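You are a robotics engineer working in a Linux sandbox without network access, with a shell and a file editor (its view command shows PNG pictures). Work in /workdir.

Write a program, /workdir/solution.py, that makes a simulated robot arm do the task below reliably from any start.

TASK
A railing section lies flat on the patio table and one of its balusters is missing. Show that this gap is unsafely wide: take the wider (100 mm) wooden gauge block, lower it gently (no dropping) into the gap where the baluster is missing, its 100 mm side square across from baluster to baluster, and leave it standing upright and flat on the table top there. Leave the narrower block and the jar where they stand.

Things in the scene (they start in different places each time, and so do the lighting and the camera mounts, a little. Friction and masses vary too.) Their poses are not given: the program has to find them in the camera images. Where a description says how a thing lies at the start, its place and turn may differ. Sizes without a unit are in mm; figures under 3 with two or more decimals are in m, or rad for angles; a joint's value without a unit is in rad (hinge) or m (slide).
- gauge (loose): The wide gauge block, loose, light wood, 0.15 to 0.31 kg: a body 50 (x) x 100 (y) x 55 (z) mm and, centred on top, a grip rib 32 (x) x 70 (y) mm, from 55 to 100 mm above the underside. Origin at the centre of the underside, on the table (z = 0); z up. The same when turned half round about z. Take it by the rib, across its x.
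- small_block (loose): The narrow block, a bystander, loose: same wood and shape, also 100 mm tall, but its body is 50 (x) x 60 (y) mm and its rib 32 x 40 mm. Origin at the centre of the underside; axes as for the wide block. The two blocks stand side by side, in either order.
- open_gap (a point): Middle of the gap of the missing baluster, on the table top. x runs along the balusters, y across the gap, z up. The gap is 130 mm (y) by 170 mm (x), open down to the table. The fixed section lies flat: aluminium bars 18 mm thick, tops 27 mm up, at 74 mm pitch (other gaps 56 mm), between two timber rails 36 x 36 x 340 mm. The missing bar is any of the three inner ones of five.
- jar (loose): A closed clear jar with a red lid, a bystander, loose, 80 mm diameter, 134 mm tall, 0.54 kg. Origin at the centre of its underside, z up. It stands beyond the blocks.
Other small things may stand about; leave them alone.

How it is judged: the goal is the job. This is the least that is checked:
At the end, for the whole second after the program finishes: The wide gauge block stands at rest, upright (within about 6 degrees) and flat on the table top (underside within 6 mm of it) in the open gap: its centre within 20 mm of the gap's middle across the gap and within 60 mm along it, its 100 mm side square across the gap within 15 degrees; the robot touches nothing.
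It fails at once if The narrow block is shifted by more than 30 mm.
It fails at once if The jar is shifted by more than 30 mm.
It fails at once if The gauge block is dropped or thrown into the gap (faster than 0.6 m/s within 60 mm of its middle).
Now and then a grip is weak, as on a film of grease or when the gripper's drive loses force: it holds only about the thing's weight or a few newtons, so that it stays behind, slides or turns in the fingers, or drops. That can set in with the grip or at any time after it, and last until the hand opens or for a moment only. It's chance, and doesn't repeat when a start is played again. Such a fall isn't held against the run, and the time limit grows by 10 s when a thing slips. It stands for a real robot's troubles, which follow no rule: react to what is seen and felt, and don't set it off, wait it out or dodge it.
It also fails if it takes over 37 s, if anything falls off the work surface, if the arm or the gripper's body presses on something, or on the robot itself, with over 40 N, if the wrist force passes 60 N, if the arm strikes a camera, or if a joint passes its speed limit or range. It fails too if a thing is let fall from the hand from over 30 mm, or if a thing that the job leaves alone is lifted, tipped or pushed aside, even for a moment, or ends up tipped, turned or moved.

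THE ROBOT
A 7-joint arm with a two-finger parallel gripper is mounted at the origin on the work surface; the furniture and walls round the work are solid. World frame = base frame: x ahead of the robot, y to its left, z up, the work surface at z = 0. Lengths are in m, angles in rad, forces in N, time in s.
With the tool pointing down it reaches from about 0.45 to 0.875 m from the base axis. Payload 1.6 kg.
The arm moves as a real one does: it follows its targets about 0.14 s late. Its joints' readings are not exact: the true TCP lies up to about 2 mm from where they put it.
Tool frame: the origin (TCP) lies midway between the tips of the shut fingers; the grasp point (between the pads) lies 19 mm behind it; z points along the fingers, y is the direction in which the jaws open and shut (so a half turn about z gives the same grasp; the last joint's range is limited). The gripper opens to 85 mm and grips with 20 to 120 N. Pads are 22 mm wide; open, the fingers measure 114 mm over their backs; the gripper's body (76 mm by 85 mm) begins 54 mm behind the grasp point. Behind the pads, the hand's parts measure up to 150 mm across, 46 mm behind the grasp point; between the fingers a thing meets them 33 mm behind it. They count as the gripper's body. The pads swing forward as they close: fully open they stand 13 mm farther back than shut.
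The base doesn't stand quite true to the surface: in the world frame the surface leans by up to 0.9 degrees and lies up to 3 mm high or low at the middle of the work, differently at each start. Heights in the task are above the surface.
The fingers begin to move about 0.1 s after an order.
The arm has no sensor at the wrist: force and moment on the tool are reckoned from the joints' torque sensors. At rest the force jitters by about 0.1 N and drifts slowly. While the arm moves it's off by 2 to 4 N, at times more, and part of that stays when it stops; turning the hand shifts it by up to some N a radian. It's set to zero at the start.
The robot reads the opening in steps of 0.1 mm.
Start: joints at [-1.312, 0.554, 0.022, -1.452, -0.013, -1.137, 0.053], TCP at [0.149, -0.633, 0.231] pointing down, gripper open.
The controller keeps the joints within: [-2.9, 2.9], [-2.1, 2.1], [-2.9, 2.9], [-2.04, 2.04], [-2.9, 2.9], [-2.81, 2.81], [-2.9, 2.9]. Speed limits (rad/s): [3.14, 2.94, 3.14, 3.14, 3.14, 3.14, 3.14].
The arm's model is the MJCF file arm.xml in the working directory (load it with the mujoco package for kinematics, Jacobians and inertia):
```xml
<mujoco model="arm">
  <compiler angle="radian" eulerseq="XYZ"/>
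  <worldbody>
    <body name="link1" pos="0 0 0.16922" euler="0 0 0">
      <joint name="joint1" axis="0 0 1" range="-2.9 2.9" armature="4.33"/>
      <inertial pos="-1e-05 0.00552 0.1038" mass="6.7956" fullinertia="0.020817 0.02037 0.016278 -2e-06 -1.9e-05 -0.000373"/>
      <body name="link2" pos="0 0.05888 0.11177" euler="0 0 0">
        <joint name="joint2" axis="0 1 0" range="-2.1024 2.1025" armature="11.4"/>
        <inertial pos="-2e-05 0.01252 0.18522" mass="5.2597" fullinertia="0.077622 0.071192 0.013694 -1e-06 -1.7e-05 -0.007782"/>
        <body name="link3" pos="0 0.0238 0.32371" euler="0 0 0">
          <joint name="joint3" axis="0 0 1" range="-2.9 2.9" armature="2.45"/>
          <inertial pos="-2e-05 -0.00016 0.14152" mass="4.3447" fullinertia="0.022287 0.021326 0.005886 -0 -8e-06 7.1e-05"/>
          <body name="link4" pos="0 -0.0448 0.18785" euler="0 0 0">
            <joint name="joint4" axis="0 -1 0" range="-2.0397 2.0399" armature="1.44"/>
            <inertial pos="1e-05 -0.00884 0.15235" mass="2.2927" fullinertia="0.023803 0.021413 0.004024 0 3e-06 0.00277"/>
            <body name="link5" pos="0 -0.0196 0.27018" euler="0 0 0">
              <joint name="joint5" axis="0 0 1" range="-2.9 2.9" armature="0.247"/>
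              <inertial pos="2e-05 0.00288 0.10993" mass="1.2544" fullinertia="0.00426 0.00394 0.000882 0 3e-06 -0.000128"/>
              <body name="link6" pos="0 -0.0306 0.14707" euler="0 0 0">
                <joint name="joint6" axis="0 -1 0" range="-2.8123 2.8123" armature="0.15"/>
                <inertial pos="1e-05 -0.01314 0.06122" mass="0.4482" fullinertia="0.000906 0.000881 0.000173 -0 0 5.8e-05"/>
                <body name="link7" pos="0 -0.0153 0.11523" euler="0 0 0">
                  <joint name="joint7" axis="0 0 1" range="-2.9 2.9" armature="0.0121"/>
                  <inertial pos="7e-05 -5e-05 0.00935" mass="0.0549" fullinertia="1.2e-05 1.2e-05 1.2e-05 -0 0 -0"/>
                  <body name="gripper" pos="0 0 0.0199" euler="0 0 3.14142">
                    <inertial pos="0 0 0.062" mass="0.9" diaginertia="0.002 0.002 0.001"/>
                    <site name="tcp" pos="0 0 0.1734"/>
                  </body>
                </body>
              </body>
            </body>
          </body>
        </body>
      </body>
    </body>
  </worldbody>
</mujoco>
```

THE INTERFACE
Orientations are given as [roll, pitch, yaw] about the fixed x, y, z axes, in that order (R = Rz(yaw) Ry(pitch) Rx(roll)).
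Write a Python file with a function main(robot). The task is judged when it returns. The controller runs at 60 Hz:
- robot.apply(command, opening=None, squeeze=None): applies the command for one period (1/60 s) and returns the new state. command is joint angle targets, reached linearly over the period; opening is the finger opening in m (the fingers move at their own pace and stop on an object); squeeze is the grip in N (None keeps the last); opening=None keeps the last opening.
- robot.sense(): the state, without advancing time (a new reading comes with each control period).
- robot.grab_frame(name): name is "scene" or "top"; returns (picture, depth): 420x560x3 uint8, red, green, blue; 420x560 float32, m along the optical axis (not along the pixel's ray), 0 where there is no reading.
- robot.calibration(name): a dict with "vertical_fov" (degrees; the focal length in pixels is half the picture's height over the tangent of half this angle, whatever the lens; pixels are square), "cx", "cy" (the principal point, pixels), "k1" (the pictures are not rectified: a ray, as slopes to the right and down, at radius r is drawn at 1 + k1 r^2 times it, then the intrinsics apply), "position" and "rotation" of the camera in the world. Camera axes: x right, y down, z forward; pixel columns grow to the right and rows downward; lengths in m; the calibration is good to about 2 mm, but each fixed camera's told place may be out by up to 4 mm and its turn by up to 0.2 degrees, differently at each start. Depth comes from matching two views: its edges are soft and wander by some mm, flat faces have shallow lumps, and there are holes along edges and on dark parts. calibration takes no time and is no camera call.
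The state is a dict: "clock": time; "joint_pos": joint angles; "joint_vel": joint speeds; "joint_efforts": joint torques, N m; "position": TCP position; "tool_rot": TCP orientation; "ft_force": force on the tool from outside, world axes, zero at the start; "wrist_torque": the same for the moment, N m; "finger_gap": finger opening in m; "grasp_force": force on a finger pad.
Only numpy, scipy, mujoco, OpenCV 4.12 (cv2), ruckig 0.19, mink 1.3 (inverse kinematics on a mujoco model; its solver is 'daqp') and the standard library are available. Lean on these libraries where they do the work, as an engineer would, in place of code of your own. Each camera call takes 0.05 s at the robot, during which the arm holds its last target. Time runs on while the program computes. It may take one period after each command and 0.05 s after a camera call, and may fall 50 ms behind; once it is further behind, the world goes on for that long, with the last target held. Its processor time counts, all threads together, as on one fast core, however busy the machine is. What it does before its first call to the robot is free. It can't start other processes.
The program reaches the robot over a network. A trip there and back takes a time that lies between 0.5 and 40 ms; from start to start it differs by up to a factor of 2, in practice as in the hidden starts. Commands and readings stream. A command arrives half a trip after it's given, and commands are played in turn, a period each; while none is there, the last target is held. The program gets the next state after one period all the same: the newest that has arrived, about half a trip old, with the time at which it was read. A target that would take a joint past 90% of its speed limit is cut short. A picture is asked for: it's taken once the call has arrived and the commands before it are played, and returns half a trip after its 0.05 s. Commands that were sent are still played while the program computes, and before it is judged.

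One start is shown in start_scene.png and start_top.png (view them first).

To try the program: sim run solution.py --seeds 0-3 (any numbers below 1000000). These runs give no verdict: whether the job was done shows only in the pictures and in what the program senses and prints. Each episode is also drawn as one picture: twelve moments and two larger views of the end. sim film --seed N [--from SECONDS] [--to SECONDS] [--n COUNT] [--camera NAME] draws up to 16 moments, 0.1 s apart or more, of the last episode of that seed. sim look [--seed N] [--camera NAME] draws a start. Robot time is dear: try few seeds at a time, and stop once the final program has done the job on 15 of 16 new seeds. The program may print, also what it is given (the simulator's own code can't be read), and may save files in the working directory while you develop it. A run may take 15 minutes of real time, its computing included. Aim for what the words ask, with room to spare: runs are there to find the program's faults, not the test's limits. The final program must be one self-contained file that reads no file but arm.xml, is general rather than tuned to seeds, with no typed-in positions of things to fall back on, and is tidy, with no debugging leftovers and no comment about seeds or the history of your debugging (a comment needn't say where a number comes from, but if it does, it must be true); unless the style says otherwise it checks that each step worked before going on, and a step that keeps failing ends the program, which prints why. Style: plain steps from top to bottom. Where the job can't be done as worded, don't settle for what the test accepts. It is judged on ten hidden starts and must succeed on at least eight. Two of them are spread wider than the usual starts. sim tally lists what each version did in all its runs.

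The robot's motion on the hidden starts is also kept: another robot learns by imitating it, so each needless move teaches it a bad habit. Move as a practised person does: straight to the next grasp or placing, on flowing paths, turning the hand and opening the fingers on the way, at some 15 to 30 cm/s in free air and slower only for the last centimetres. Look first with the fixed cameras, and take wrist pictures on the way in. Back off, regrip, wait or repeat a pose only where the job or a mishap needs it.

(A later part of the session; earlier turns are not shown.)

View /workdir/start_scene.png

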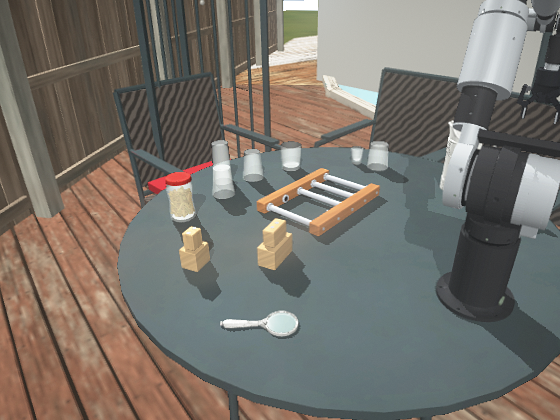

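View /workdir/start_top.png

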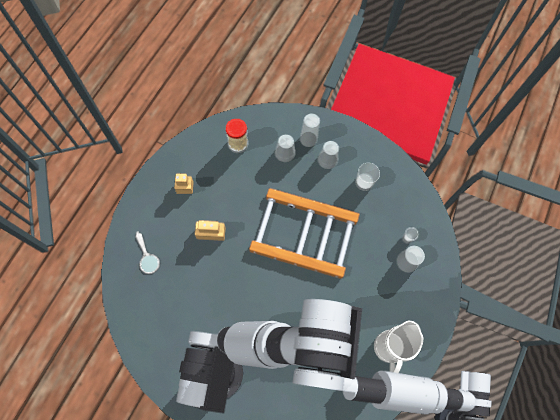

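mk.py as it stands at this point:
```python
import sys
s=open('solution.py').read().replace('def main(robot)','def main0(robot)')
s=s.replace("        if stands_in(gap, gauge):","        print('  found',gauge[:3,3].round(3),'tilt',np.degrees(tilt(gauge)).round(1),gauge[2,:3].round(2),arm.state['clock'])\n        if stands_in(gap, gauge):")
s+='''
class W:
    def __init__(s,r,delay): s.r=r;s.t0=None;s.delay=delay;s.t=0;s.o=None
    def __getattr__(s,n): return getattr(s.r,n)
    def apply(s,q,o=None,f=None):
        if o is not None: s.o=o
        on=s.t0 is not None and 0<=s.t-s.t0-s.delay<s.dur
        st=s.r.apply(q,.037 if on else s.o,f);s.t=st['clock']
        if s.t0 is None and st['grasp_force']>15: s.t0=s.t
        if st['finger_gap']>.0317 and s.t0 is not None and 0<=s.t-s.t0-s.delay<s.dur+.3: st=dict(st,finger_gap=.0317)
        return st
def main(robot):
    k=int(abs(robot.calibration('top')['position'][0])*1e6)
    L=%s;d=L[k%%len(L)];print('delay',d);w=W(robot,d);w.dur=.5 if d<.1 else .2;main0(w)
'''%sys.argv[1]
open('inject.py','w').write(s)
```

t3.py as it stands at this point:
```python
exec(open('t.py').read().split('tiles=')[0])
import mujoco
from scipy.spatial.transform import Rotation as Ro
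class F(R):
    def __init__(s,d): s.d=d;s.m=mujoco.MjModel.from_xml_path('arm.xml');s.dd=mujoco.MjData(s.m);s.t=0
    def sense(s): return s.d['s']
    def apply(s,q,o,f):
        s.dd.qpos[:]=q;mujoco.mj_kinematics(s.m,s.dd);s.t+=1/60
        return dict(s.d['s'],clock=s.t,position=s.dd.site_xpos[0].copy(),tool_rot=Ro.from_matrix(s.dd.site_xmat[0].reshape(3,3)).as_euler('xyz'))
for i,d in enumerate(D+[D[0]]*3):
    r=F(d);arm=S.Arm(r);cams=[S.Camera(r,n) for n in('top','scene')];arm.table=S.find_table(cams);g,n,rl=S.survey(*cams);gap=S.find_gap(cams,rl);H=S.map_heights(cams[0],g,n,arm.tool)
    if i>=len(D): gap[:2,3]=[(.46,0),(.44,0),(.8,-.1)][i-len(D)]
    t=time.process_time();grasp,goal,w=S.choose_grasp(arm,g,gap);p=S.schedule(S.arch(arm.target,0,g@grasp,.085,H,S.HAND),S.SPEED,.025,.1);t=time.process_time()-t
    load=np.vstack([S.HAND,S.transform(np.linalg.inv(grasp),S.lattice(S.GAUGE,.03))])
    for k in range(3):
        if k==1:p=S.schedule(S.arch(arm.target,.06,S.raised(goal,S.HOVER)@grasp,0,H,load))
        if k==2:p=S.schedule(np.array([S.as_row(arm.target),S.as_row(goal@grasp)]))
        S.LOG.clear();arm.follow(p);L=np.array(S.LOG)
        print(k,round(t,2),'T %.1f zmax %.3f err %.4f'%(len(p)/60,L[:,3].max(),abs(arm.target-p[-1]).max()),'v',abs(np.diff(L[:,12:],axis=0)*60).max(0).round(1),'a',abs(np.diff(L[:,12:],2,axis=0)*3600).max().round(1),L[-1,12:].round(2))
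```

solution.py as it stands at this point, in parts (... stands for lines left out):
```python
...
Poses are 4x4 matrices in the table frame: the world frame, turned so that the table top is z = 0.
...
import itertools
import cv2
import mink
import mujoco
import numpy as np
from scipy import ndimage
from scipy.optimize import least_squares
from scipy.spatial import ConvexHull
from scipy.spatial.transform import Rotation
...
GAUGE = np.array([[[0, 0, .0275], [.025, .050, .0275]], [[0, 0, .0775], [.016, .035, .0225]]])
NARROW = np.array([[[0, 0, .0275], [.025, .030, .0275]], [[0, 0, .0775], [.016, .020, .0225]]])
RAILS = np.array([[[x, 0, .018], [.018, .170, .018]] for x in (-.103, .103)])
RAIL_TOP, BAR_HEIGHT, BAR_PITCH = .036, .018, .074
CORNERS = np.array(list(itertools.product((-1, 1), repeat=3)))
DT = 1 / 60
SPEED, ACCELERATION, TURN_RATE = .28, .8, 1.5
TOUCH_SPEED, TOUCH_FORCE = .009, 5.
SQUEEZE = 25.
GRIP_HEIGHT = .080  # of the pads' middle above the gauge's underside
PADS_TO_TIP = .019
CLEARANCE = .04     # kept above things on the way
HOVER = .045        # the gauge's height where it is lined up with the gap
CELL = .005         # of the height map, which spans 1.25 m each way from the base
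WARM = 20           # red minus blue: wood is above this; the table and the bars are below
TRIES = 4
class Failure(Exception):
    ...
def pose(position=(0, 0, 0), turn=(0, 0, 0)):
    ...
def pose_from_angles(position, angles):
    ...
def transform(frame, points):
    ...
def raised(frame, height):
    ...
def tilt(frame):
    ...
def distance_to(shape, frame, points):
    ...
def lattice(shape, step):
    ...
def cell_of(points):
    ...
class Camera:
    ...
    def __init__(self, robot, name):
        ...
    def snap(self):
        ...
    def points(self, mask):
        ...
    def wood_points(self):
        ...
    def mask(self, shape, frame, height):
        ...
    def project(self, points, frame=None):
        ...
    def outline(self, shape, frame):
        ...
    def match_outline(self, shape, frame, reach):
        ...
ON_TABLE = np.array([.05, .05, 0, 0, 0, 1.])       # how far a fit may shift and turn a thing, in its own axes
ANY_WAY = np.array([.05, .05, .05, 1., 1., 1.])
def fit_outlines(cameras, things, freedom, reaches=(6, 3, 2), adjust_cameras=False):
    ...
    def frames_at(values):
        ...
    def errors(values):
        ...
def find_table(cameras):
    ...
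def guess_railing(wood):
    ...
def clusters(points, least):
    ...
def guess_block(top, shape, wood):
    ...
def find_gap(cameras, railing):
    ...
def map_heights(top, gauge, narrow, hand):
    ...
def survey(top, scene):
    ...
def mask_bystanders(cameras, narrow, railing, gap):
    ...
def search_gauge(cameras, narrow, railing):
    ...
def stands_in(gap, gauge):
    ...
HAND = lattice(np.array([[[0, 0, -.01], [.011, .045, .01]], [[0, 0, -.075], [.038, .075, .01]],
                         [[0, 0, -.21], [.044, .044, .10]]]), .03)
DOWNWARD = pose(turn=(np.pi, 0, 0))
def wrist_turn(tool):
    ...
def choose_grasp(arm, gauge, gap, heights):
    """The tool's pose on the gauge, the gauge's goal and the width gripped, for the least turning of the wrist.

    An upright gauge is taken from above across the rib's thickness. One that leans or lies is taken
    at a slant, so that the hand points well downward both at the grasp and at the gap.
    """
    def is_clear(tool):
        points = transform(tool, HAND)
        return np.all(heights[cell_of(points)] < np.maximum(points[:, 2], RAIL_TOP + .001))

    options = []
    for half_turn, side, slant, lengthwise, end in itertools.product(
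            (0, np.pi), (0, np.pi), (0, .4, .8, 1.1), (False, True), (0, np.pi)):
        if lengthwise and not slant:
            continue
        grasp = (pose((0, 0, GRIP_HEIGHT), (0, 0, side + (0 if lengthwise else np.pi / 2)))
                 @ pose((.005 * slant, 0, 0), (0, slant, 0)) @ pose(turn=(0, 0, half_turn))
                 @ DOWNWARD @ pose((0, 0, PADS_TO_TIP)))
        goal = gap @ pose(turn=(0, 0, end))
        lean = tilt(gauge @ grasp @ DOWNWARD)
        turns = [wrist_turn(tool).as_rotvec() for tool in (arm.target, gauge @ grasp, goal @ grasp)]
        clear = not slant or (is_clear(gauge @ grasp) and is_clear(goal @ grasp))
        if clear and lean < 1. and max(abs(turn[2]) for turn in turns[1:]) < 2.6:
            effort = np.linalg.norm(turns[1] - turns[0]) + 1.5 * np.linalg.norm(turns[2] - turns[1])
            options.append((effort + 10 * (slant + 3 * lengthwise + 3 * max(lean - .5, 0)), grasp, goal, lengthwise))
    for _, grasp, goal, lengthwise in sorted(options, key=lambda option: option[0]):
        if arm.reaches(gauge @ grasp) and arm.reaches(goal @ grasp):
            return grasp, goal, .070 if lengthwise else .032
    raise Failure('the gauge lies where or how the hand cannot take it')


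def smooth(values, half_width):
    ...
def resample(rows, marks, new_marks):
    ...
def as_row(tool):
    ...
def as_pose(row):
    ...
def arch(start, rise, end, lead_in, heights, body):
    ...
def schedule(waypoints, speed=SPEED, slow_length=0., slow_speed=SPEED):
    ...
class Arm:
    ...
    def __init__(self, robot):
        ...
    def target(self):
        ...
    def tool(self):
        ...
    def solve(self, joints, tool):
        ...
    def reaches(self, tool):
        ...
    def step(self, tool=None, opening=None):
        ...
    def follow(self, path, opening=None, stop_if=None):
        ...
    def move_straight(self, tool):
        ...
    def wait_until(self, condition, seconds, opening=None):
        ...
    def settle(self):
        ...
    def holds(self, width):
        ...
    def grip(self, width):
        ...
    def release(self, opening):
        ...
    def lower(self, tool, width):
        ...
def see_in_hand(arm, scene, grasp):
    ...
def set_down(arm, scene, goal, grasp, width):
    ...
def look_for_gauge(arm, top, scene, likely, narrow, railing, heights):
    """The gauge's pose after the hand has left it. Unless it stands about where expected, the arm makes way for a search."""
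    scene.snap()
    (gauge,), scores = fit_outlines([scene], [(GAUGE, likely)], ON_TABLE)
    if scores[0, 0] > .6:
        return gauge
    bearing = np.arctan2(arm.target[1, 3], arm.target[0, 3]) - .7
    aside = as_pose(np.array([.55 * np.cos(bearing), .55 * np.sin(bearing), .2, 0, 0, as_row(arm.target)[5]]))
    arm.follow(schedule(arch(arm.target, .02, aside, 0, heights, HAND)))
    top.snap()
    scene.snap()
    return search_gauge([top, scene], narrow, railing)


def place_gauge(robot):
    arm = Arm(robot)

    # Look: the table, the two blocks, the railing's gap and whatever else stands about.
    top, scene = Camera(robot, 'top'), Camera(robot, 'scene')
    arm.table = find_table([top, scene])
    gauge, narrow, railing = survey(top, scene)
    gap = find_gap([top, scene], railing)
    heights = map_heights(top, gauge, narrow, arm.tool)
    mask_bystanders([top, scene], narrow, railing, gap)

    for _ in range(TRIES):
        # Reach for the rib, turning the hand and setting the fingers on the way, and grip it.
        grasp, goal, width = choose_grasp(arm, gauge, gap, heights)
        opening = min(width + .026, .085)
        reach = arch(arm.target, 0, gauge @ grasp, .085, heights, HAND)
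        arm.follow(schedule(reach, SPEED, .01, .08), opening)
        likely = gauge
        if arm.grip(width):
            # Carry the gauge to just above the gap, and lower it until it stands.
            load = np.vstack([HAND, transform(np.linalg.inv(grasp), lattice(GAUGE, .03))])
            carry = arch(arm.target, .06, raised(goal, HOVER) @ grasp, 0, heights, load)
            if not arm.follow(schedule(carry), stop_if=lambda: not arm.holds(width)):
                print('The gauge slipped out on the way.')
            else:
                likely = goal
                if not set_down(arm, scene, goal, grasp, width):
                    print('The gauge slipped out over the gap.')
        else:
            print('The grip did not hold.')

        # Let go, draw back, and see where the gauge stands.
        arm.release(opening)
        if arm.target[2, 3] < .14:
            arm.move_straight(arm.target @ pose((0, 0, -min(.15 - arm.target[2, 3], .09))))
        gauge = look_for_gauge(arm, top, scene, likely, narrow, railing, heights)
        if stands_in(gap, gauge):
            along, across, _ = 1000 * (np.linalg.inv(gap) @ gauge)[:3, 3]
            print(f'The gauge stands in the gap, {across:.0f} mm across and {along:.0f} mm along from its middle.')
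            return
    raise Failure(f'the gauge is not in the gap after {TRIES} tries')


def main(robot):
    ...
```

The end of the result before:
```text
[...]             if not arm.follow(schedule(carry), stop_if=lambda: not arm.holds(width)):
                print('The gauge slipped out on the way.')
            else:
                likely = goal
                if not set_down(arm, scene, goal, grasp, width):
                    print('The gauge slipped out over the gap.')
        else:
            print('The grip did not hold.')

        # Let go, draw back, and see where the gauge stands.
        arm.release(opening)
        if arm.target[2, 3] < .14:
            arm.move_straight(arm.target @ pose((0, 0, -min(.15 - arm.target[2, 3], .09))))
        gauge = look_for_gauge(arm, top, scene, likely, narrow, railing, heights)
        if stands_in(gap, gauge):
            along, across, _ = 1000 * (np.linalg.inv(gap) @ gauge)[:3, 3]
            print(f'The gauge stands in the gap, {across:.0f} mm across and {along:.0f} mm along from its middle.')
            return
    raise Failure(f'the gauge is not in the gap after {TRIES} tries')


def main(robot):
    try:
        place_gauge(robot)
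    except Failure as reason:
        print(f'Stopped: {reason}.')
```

```bash
cd /workdir; cat > t7.py <<'E'
exec(open('t3.py').read().split('for i,d in enumerate')[0])
import collections,sys
rng=np.random.default_rng(0);C=collections.Counter()
for d in D:
    r=F(d);cams=[S.Camera(r,n) for n in('top','scene')];T=S.find_table(cams);g,n,rl=S.survey(*cams);gap=S.find_gap(cams,rl);H=S.map_heights(cams[0],g,n,S.pose(d['s']['position']))
    for k in range(6):
        p=g[:3,3]+(gap-g)[:3,3]*rng.uniform(0,.8)+[rng.uniform(0,.06),0,0];yaw=rng.uniform(-np.pi,np.pi)
        G=S.pose((p[0],p[1],.025),(0,0,yaw))@S.pose(turn=(0,np.pi/2,0))@S.pose((0,0,-.05))
        pts=S.transform(G,S.lattice(S.GAUGE,.01))
        if S.distance_to(S.NARROW,n,pts).min()<.01: continue
        if S.distance_to(S.RAILS,rl,pts).min()<0: G=S.raised(G,.03)
        arm=S.Arm(r);arm.table=T;b=np.arctan2(p[1],p[0])-.7
        side=S.as_pose(np.array([.55*np.cos(b),.55*np.sin(b),.2,0,0,rng.uniform(-1.5,1.5)]))
        for _ in range(150): arm.solve(arm.joints,side)
        st='choose';t=time.process_time()
        try:
            grasp,goal,w=S.choose_grasp(arm,G,gap,H);st='reach';t=time.process_time()-t;r.t=0
            arm.follow(S.schedule(S.arch(arm.target,0,G@grasp,.085,H,S.HAND)));st='carry'
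            load=np.vstack([S.HAND,S.transform(np.linalg.inv(grasp),S.lattice(S.GAUGE,.03))])
            arm.follow(S.schedule(S.arch(arm.target,.06,S.raised(goal,S.HOVER)@grasp,0,H,load)));st='lower'
            arm.move_straight(goal@grasp);st='back';arm.move_straight(arm.target@S.pose((0,0,-.08)));st='ok'
        except S.Failure as e: pass
        rel=np.degrees((yaw-np.arctan2(p[1],p[0])+np.pi)%(2*np.pi)-np.pi)
        C[(st,int(abs(rel)//45))]+=1
        if st not in('ok','choose'): print(st,round(rel),arm.joints.q.round(2),round(t,2))
for k in sorted(C):print(k,C[k])
E
export OMP_NUM_THREADS=1 OPENBLAS_NUM_THREADS=1; python t7.py; echo NOCLEAR; cp solution.py keep.py; sed -i 's/clear = not slant or/clear = True or/' solution.py; python t7.py | grep '^('; cp keep.py solution.py
```

```text
back -123 [-0.05  1.52  0.4  -0.13 -0.39 -2.56  0.01] 0.02
back 108 [-0.06  1.51  0.45 -0.14 -0.44 -2.56  0.02] 0.02
back -145 [-0.05  1.52  0.4  -0.13 -0.39 -2.56  0.01] 0.02
back -56 [-0.04  1.54  0.35 -0.08 -0.35 -2.57 -0.01] 0.03
back -170 [-0.05  1.52  0.4  -0.13 -0.39 -2.56  0.01] 0.02
back 95 [-0.08  1.53  0.47 -0.13 -0.4  -2.56  0.09] 0.02
back -130 [-0.06  1.56  0.38 -0.07 -0.32 -2.58  0.07] 0.02
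back -42 [-0.06  1.56  0.35 -0.07 -0.3  -2.58  0.07] 0.03
back 128 [-0.15  1.54  0.37 -0.16 -0.79 -2.46 -0.48] 0.02
back -79 [-0.14  1.56  0.29 -0.13 -0.73 -2.46 -0.49] 0.02
back -24 [-0.14  1.57  0.28 -0.11 -0.73 -2.47  2.64] 0.03
('back', 0) 2
('back', 1) 2
('back', 2) 5
('back', 3) 2
('choose', 0) 13
('choose', 1) 3
('choose', 2) 5
('choose', 3) 10
('ok', 0) 19
('ok', 1) 21
('ok', 2) 20
('ok', 3) 18
NOCLEAR
('back', 0) 3
('back', 1) 4
('back', 2) 6
('back', 3) 2
('choose', 0) 8
('choose', 3) 5
('ok', 0) 23
('ok', 1) 22
('ok', 2) 24
('ok', 3) 23
```

```bash
cd /workdir; python - <<'E'
s=open('solution.py').read()
def rep(a,b):
    global s
    assert s.count(a)==1,a
    s=s.replace(a,b)
rep("arm.move_straight(arm.target @ pose((0, 0, -min(.15 - arm.target[2, 3], .09))))","arm.move_straight(raised(arm.target, .15 - arm.target[2, 3]))")
rep("""        return np.all(heights[cell_of(points)] < np.maximum(points[:, 2], RAIL_TOP + .001))

""","""        return np.all(close_heights[cell_of(points)] < np.maximum(points[:, 2], RAIL_TOP + .001))

    close_heights = cv2.erode(heights, cv2.getStructuringElement(cv2.MORPH_ELLIPSE, (7, 7)))    # a narrower margin
""")
rep('''"""The gauge's pose after the hand has left it. Unless it stands about where expected, the arm makes way for a search."""''','''"""The gauge's pose after the hand has left it. If it is not where expected, the arm makes way for a search."""''')
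open('solution.py','w').write(s)
E
sed -i 's/arm.target@S.pose((0,0,-.08))/S.raised(arm.target,.08)/' t7.py; OMP_NUM_THREADS=1 OPENBLAS_NUM_THREADS=1 python t7.py; python mk.py "[1.8]"; sim run inject.py --seeds 45; python mk.py "[.6,.9,1.5]"; sim run inject.py --seeds 47-48; sim tally | tail -6
```

```text
('choose', 0) 11
('choose', 1) 3
('choose', 2) 3
('choose', 3) 8
('ok', 0) 23
('ok', 1) 23
('ok', 2) 27
('ok', 3) 22
seed 45: ran (12.7 s, 0.38 s of it while the program computed)
  peaks (forces smoothed over 0.04 s; joint_speed as a share of its limit): {'wrist_N': 4.01, 'joint_speed': 0.22}
  printed:
    delay 1.8
    The gauge slipped out on the way.
      found [0.628 0.03  0.025] tilt 89.8 [-1.    0.01  0.  ] 11.0167
    Stopped: the gauge lies where or how the hand cannot take it.
seed 45 drawn, picture: /workdir/pics/film_71_45.png
1 run
seed 47: ran (11.75 s, 0.4 s of it while the program computed)
  peaks (forces smoothed over 0.04 s; joint_speed as a share of its limit): {'wrist_N': 4.97, 'joint_speed': 0.16}
  printed:
    delay 0.9
    The gauge slipped out on the way.
      found [0.56  0.228 0.025] tilt 89.4 [-1.   -0.    0.01] 10.0417
    Stopped: the gauge lies where or how the hand cannot take it.
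seed 48: ran (17.05 s, 0.19 s of it while the program computed)
  peaks (forces smoothed over 0.04 s; joint_speed as a share of its limit): {'wrist_N': 5.74, 'joint_speed': 0.19}
  printed:
    delay 0.6
    The gauge slipped out on the way.
      found [0.508 0.451 0.   ] tilt 0.0 [0. 0. 1.] 7.6167
      found [ 0.652 -0.204  0.   ] tilt 0.0 [0. 0. 1.] 15.65
    The gauge stands in the gap, -1 mm across and 2 mm along from its middle.
seed 47 drawn, picture: /workdir/pics/film_73_47.png
seed 48 drawn, picture: /workdir/pics/film_73_48.png
2 run
version 9, inject.py: 1 runs, on seeds 43; peak wrist force 5 N, highest fall 27 mm, largest shift of a thing to be left alone 0 mm
version 10, inject.py: 1 runs, on seeds 45; peak wrist force 4 N, highest fall 103 mm, largest shift of a thing to be left alone 0 mm
version 11, inject.py: 3 runs, on seeds 47-49; peak wrist force 7 N, highest fall 67 mm, largest shift of a thing to be left alone 12 mm
version 12, inject.py: 1 runs, on seeds 45; peak wrist force 4 N, highest fall 80 mm, largest shift of a thing to be left alone 0 mm
version 13, inject.py: 2 runs, on seeds 47-48; peak wrist force 6 N, highest fall 54 mm, largest shift of a thing to be left alone 12 mm
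The program as it stands hasn't run.
```

View /workdir/pics/film_71_45.png

View /workdir/pics/film_65_45.png

View /workdir/pics/film_73_47.png

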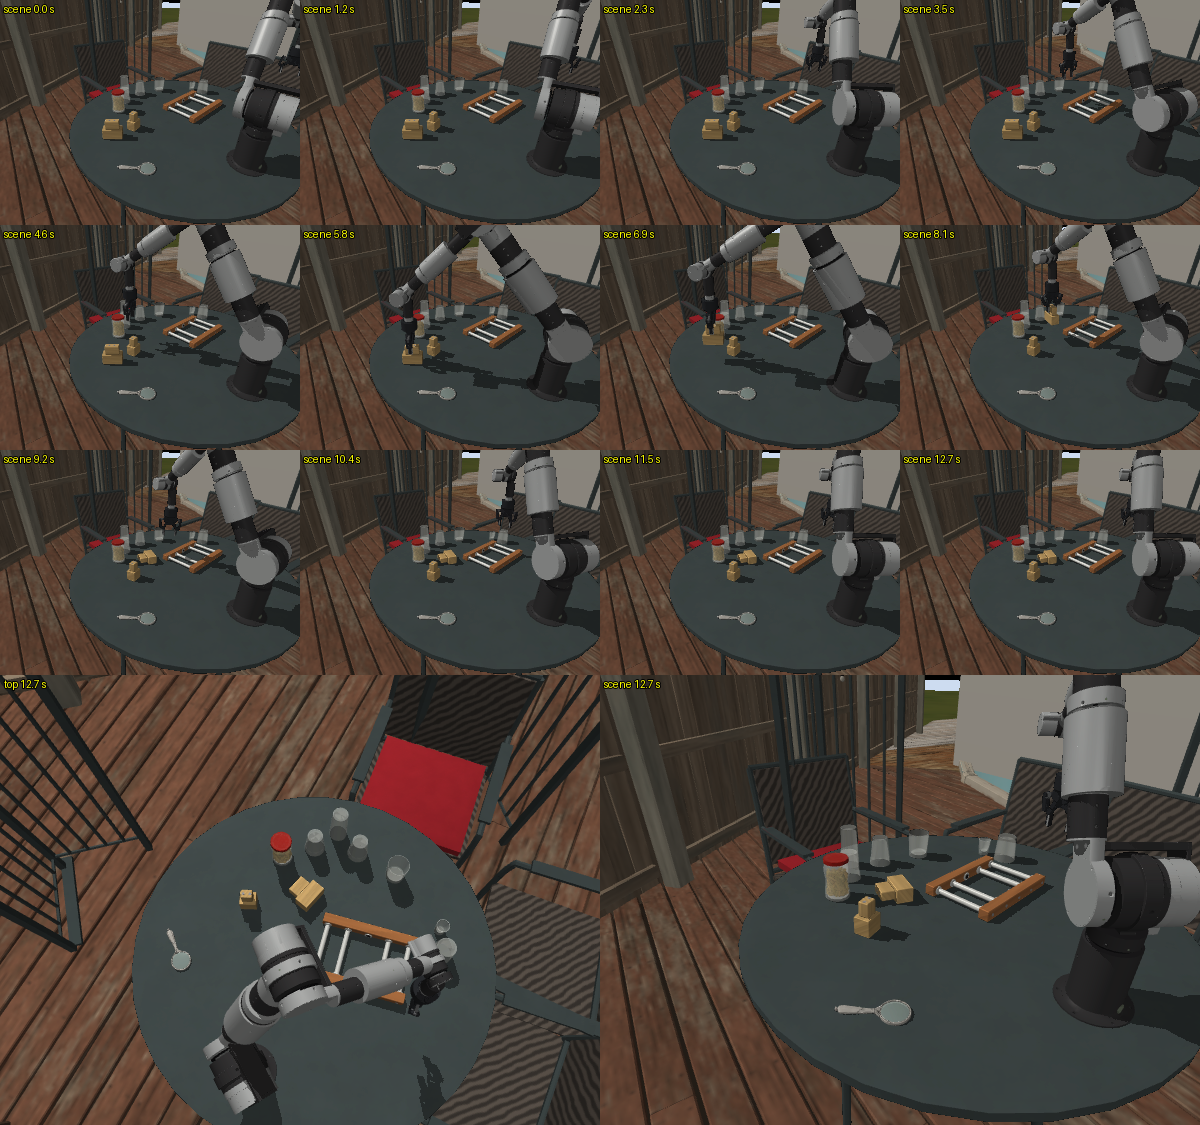

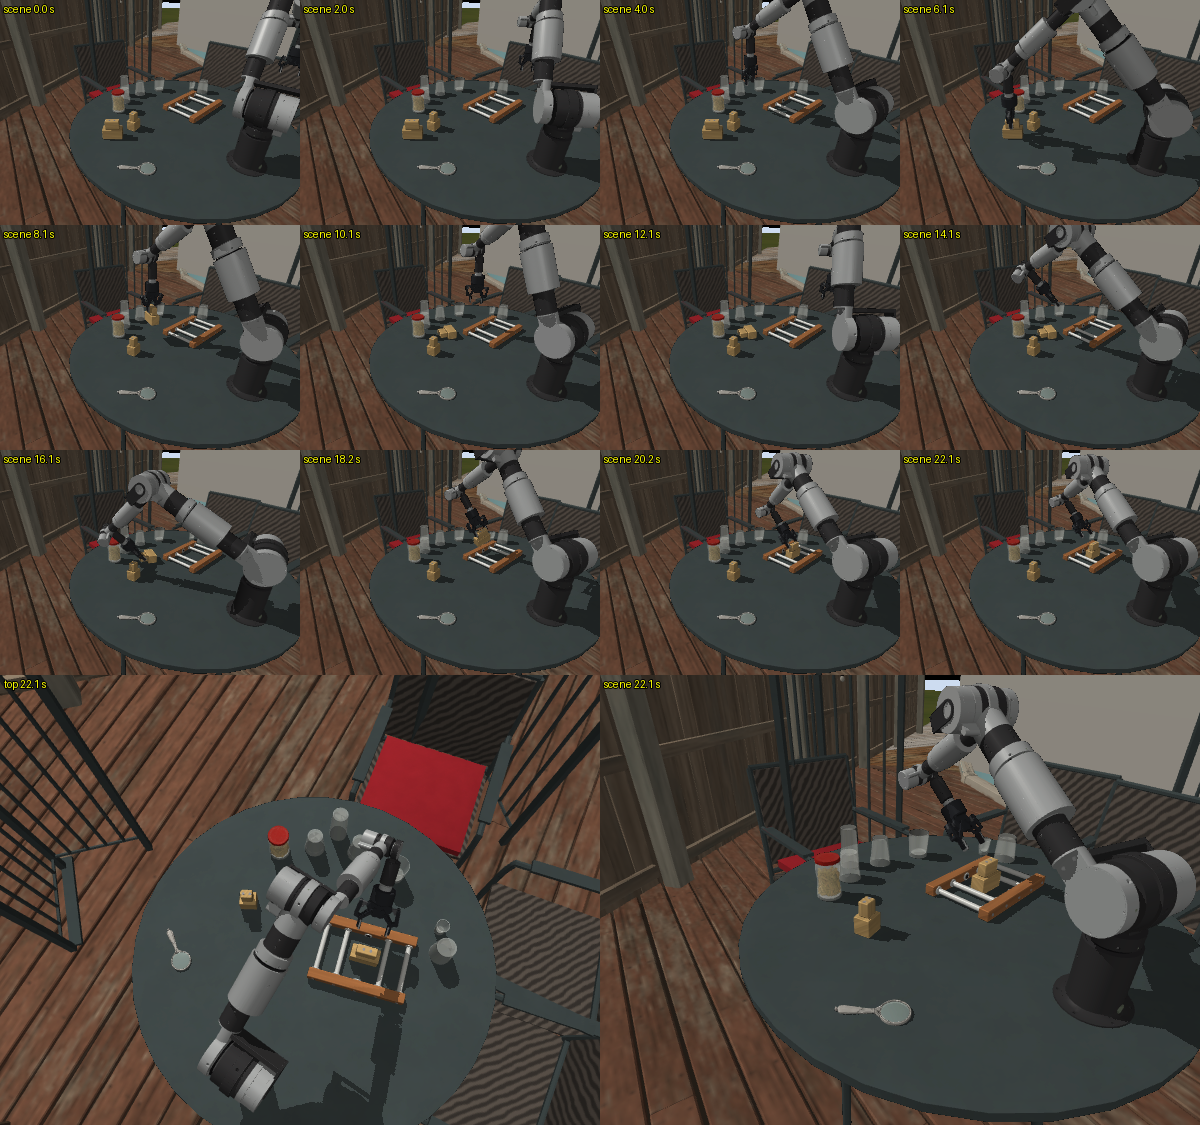

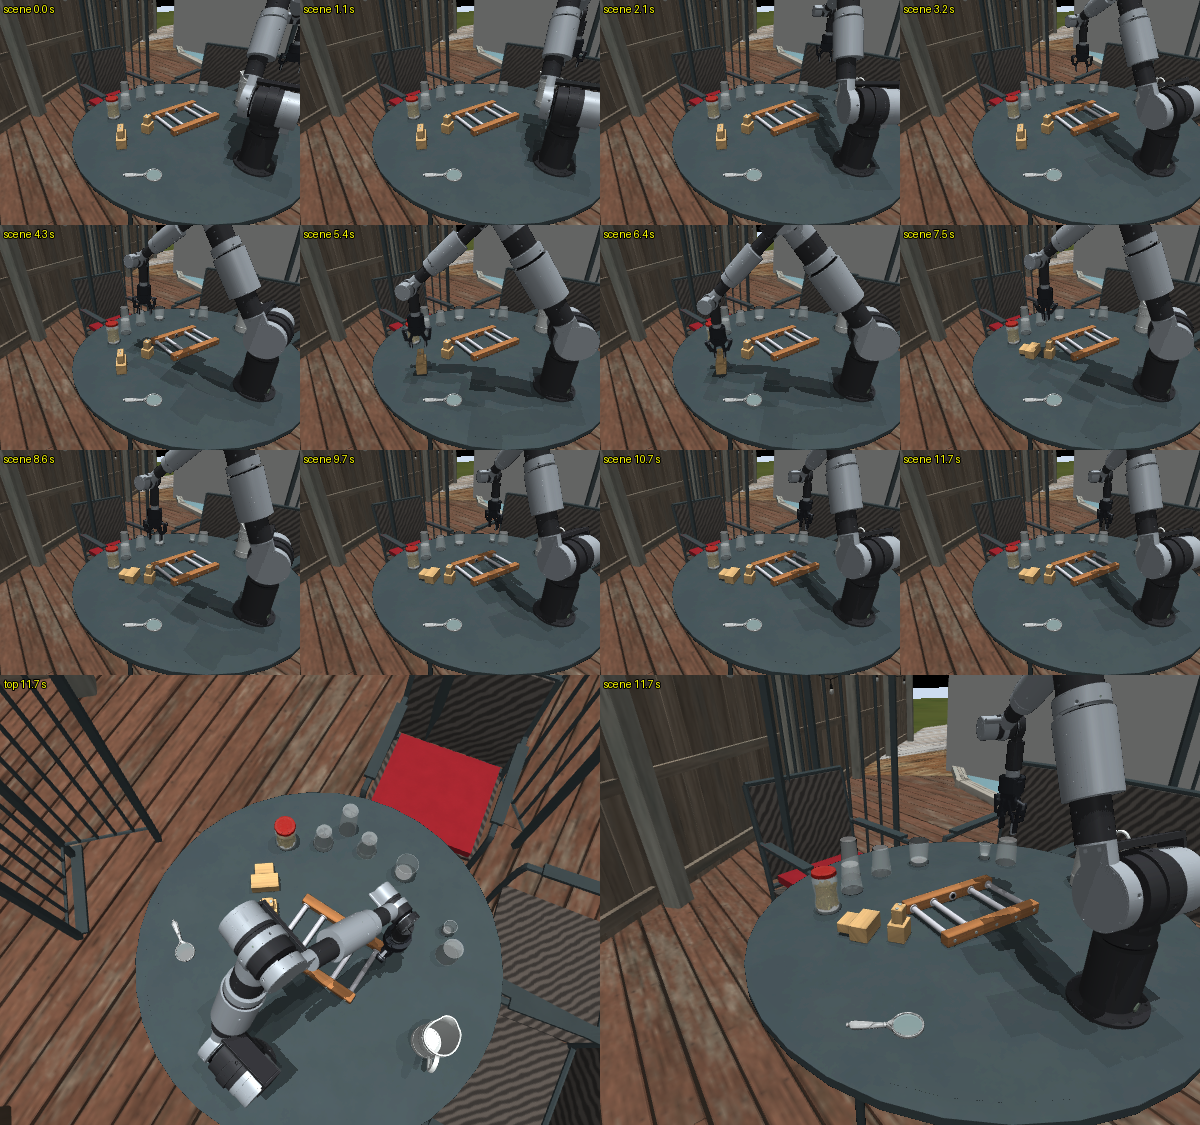

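```bash
cd /workdir; sed -i 's/(0, .4, .8, 1.1)/(0, .4, .8, .95, 1.1)/' solution.py; OMP_NUM_THREADS=1 OPENBLAS_NUM_THREADS=1 python t7.py; grep -n "DBG\|LOG\|PICS\|seed" solution.py; awk 'length>120{print FILENAME": "FNR}' solution.py; sim run solution.py --seeds 100-107 | grep -v "drawn\|printed"
```

```text
('choose', 0) 11
('choose', 1) 3
('choose', 2) 3
('choose', 3) 7
('ok', 0) 23
('ok', 1) 23
('ok', 2) 27
('ok', 3) 23
solution.py: 212
solution.py: 348
solution.py: 466
seed 100: ran (11.02 s, 0.19 s of it while the program computed)
  peaks (forces smoothed over 0.04 s; joint_speed as a share of its limit): {'wrist_N': 8.62, 'joint_speed': 0.32}
    The gauge stands in the gap, -5 mm across and 1 mm along from its middle.
seed 101: ran (12.36 s, 0.19 s of it while the program computed)
  peaks (forces smoothed over 0.04 s; joint_speed as a share of its limit): {'wrist_N': 17.51, 'joint_speed': 0.18}
    The gauge stands in the gap, 2 mm across and 3 mm along from its middle.
seed 102: ran (12.35 s, 0.27 s of it while the program computed)
  peaks (forces smoothed over 0.04 s; joint_speed as a share of its limit): {'wrist_N': 22.8, 'joint_speed': 0.2}
    The gauge stands in the gap, 5 mm across and 0 mm along from its middle.
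seed 103: ran (11.52 s, 0.2 s of it while the program computed)
  peaks (forces smoothed over 0.04 s; joint_speed as a share of its limit): {'wrist_N': 9.11, 'joint_speed': 0.17}
    The gauge stands in the gap, 2 mm across and -1 mm along from its middle.
seed 104: ran (11.33 s, 0.2 s of it while the program computed)
  peaks (forces smoothed over 0.04 s; joint_speed as a share of its limit): {'wrist_N': 15.44, 'joint_speed': 0.16}
    The gauge stands in the gap, -1 mm across and -3 mm along from its middle.
seed 105: ran (12.97 s, 0.21 s of it while the program computed)
  peaks (forces smoothed over 0.04 s; joint_speed as a share of its limit): {'wrist_N': 15.88, 'joint_speed': 0.15}
    The gauge stands in the gap, 5 mm across and 7 mm along from its middle.
seed 106: ran (13.77 s, 0.2 s of it while the program computed)
  peaks (forces smoothed over 0.04 s; joint_speed as a share of its limit): {'wrist_N': 17.44, 'joint_speed': 0.23}
    The gauge stands in the gap, -1 mm across and 0 mm along from its middle.
seed 107: ran (12.8 s, 0.2 s of it while the program computed)
  peaks (forces smoothed over 0.04 s; joint_speed as a share of its limit): {'wrist_N': 20.24, 'joint_speed': 0.16}
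    The gauge stands in the gap, 1 mm across and 3 mm along from its middle.
8 run
```

```bash
cd /workdir; sim run solution.py --seeds 108-115 | grep -v "drawn\|printed"; sim tally | tail -2; python - <<'E'
import cv2,glob,numpy as np
o=[cv2.imread(glob.glob(f'pics/film_*_{s}.png')[0])[675:,600:][130:330,100:460] for s in range(100,116)]
cv2.imwrite('o.png',cv2.resize(np.vstack([np.hstack(o[i:i+4]) for i in range(0,16,4)]),None,fx=1.35,fy=1.35))
E
```

View /workdir/o.png

```text
seed 108: ran (13.35 s, 0.2 s of it while the program computed)
  peaks (forces smoothed over 0.04 s; joint_speed as a share of its limit): {'wrist_N': 14.41, 'joint_speed': 0.25}
    The gauge stands in the gap, -2 mm across and -1 mm along from its middle.
seed 109: ran (12.17 s, 0.2 s of it while the program computed)
  peaks (forces smoothed over 0.04 s; joint_speed as a share of its limit): {'wrist_N': 19.09, 'joint_speed': 0.23}
    The gauge stands in the gap, -0 mm across and 1 mm along from its middle.
seed 110: ran (11.14 s, 0.21 s of it while the program computed)
  peaks (forces smoothed over 0.04 s; joint_speed as a share of its limit): {'wrist_N': 14.0, 'joint_speed': 0.28}
    The gauge stands in the gap, 2 mm across and -3 mm along from its middle.
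seed 111: ran (17.39 s, 0.19 s of it while the program computed)
  peaks (forces smoothed over 0.04 s; joint_speed as a share of its limit): {'wrist_N': 18.57, 'joint_speed': 0.21}
    The gauge slipped out on the way.
    The gauge slipped out on the way.
    The gauge stands in the gap, -2 mm across and 1 mm along from its middle.
seed 112: ran (11.07 s, 0.18 s of it while the program computed)
  peaks (forces smoothed over 0.04 s; joint_speed as a share of its limit): {'wrist_N': 11.0, 'joint_speed': 0.17}
    The gauge stands in the gap, 1 mm across and 3 mm along from its middle.
seed 113: ran (11.47 s, 0.17 s of it while the program computed)
  peaks (forces smoothed over 0.04 s; joint_speed as a share of its limit): {'wrist_N': 16.99, 'joint_speed': 0.18}
    The gauge stands in the gap, -1 mm across and 6 mm along from its middle.
seed 114: ran (11.16 s, 0.17 s of it while the program computed)
  peaks (forces smoothed over 0.04 s; joint_speed as a share of its limit): {'wrist_N': 15.97, 'joint_speed': 0.28}
    The gauge stands in the gap, 2 mm across and -3 mm along from its middle.
seed 115: ran (12.17 s, 0.18 s of it while the program computed)
  peaks (forces smoothed over 0.04 s; joint_speed as a share of its limit): {'wrist_N': 8.93, 'joint_speed': 0.3}
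    The gauge stands in the gap, -3 mm across and 3 mm along from its middle.
8 run
version 13, inject.py: 2 runs, on seeds 47-48; peak wrist force 6 N, highest fall 54 mm, largest shift of a thing to be left alone 12 mm
version 14, solution.py as it stands: 16 runs, on seeds 100-115; peak wrist force 23 N, highest fall 0 mm, largest shift of a thing to be left alone 0 mm
```

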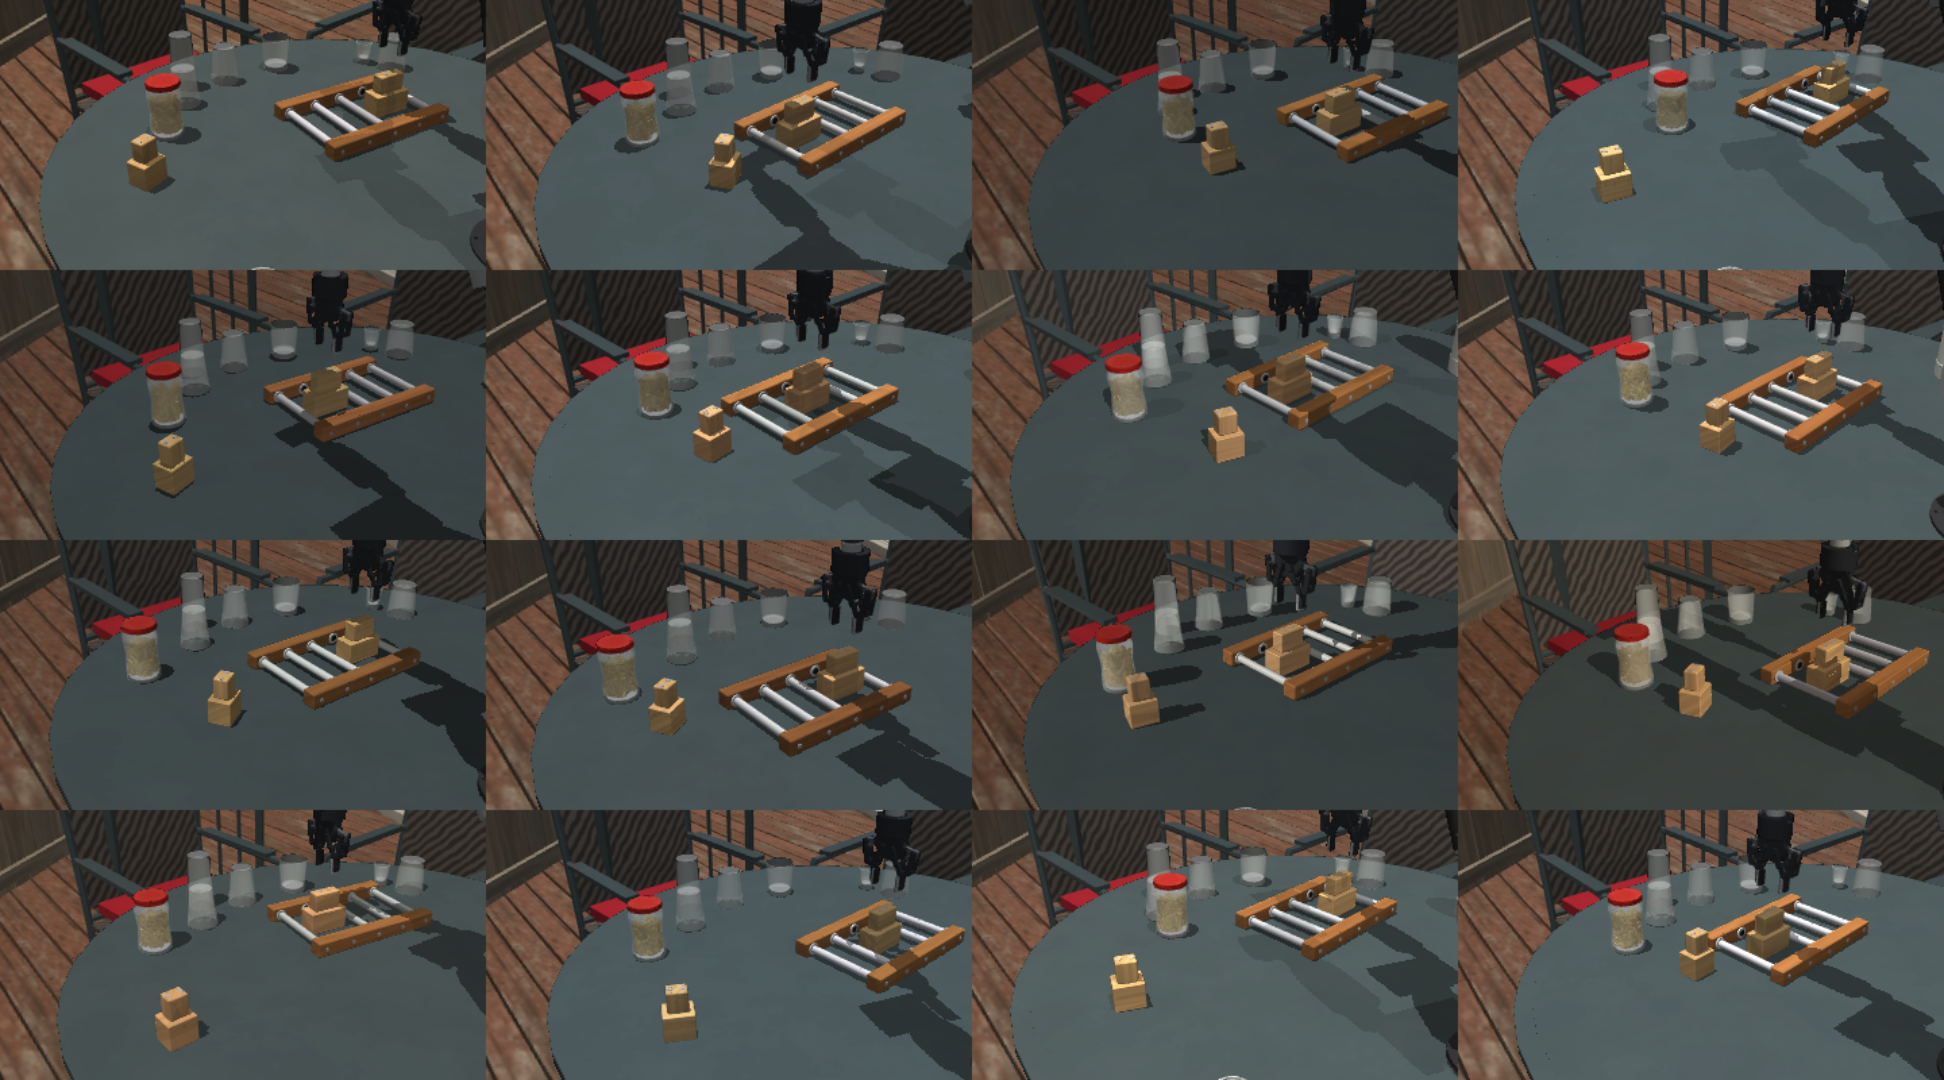

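```bash
cd /workdir; sim film --seed 111 --from 5 --to 14 --n 16; mkdir -p dev; mv cap.py v.py v2.py t*.py l.py mk.py inject.py keep.py data logs shots m_*.png z.png h.png hm.png o.png dev/; rm -rf __pycache__; ls; sim tally | sed -n 7,8p
```

View /workdir/pics/part_1_111.png

```text
picture: /workdir/pics/part_1_111.png
arm.xml
dev
pics
solution.py
start_scene.png
start_top.png
version 8, inject.py: 6 runs, on seeds 41-46; peak wrist force 25 N, highest fall 91 mm, largest shift of a thing to be left alone 26 mm
version 9, inject.py: 1 runs, on seeds 43; peak wrist force 5 N, highest fall 27 mm, largest shift of a thing to be left alone 0 mm
```

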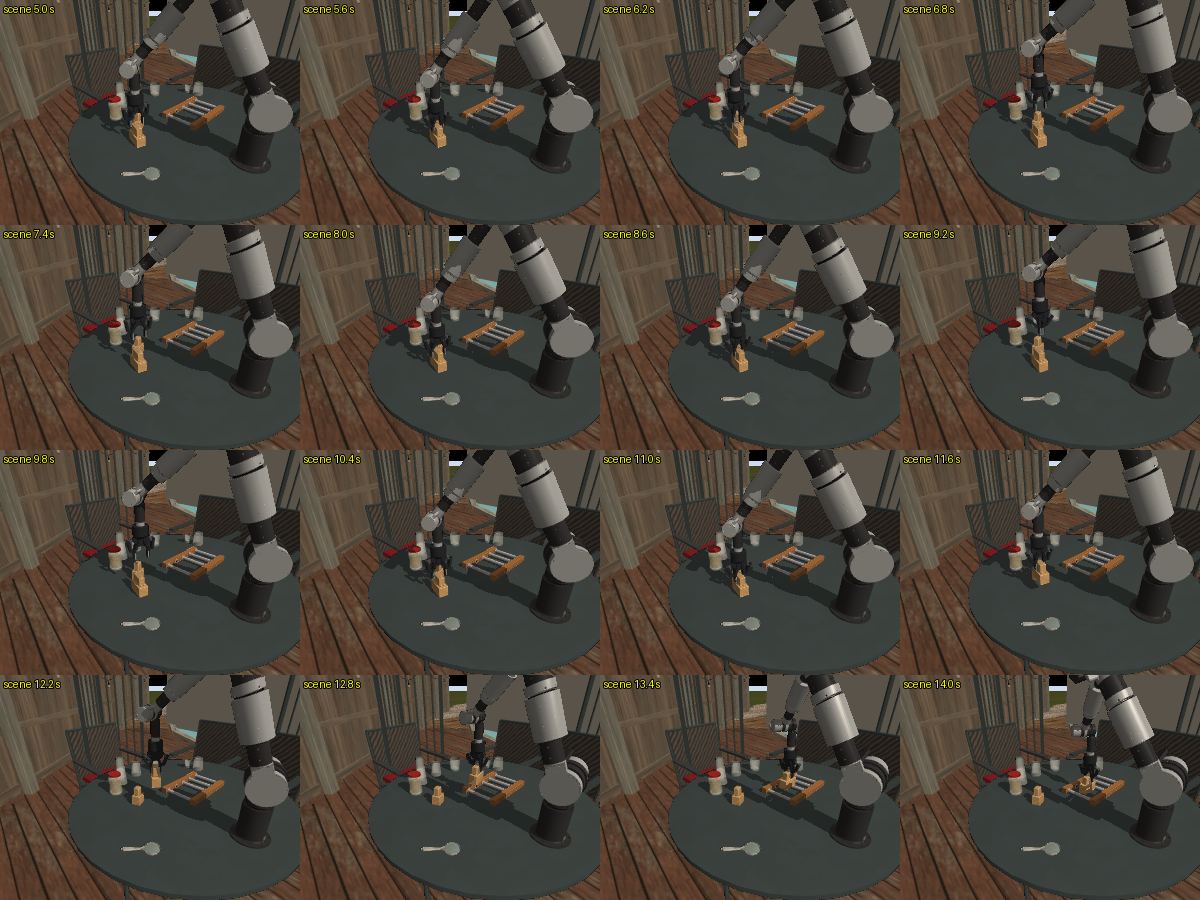

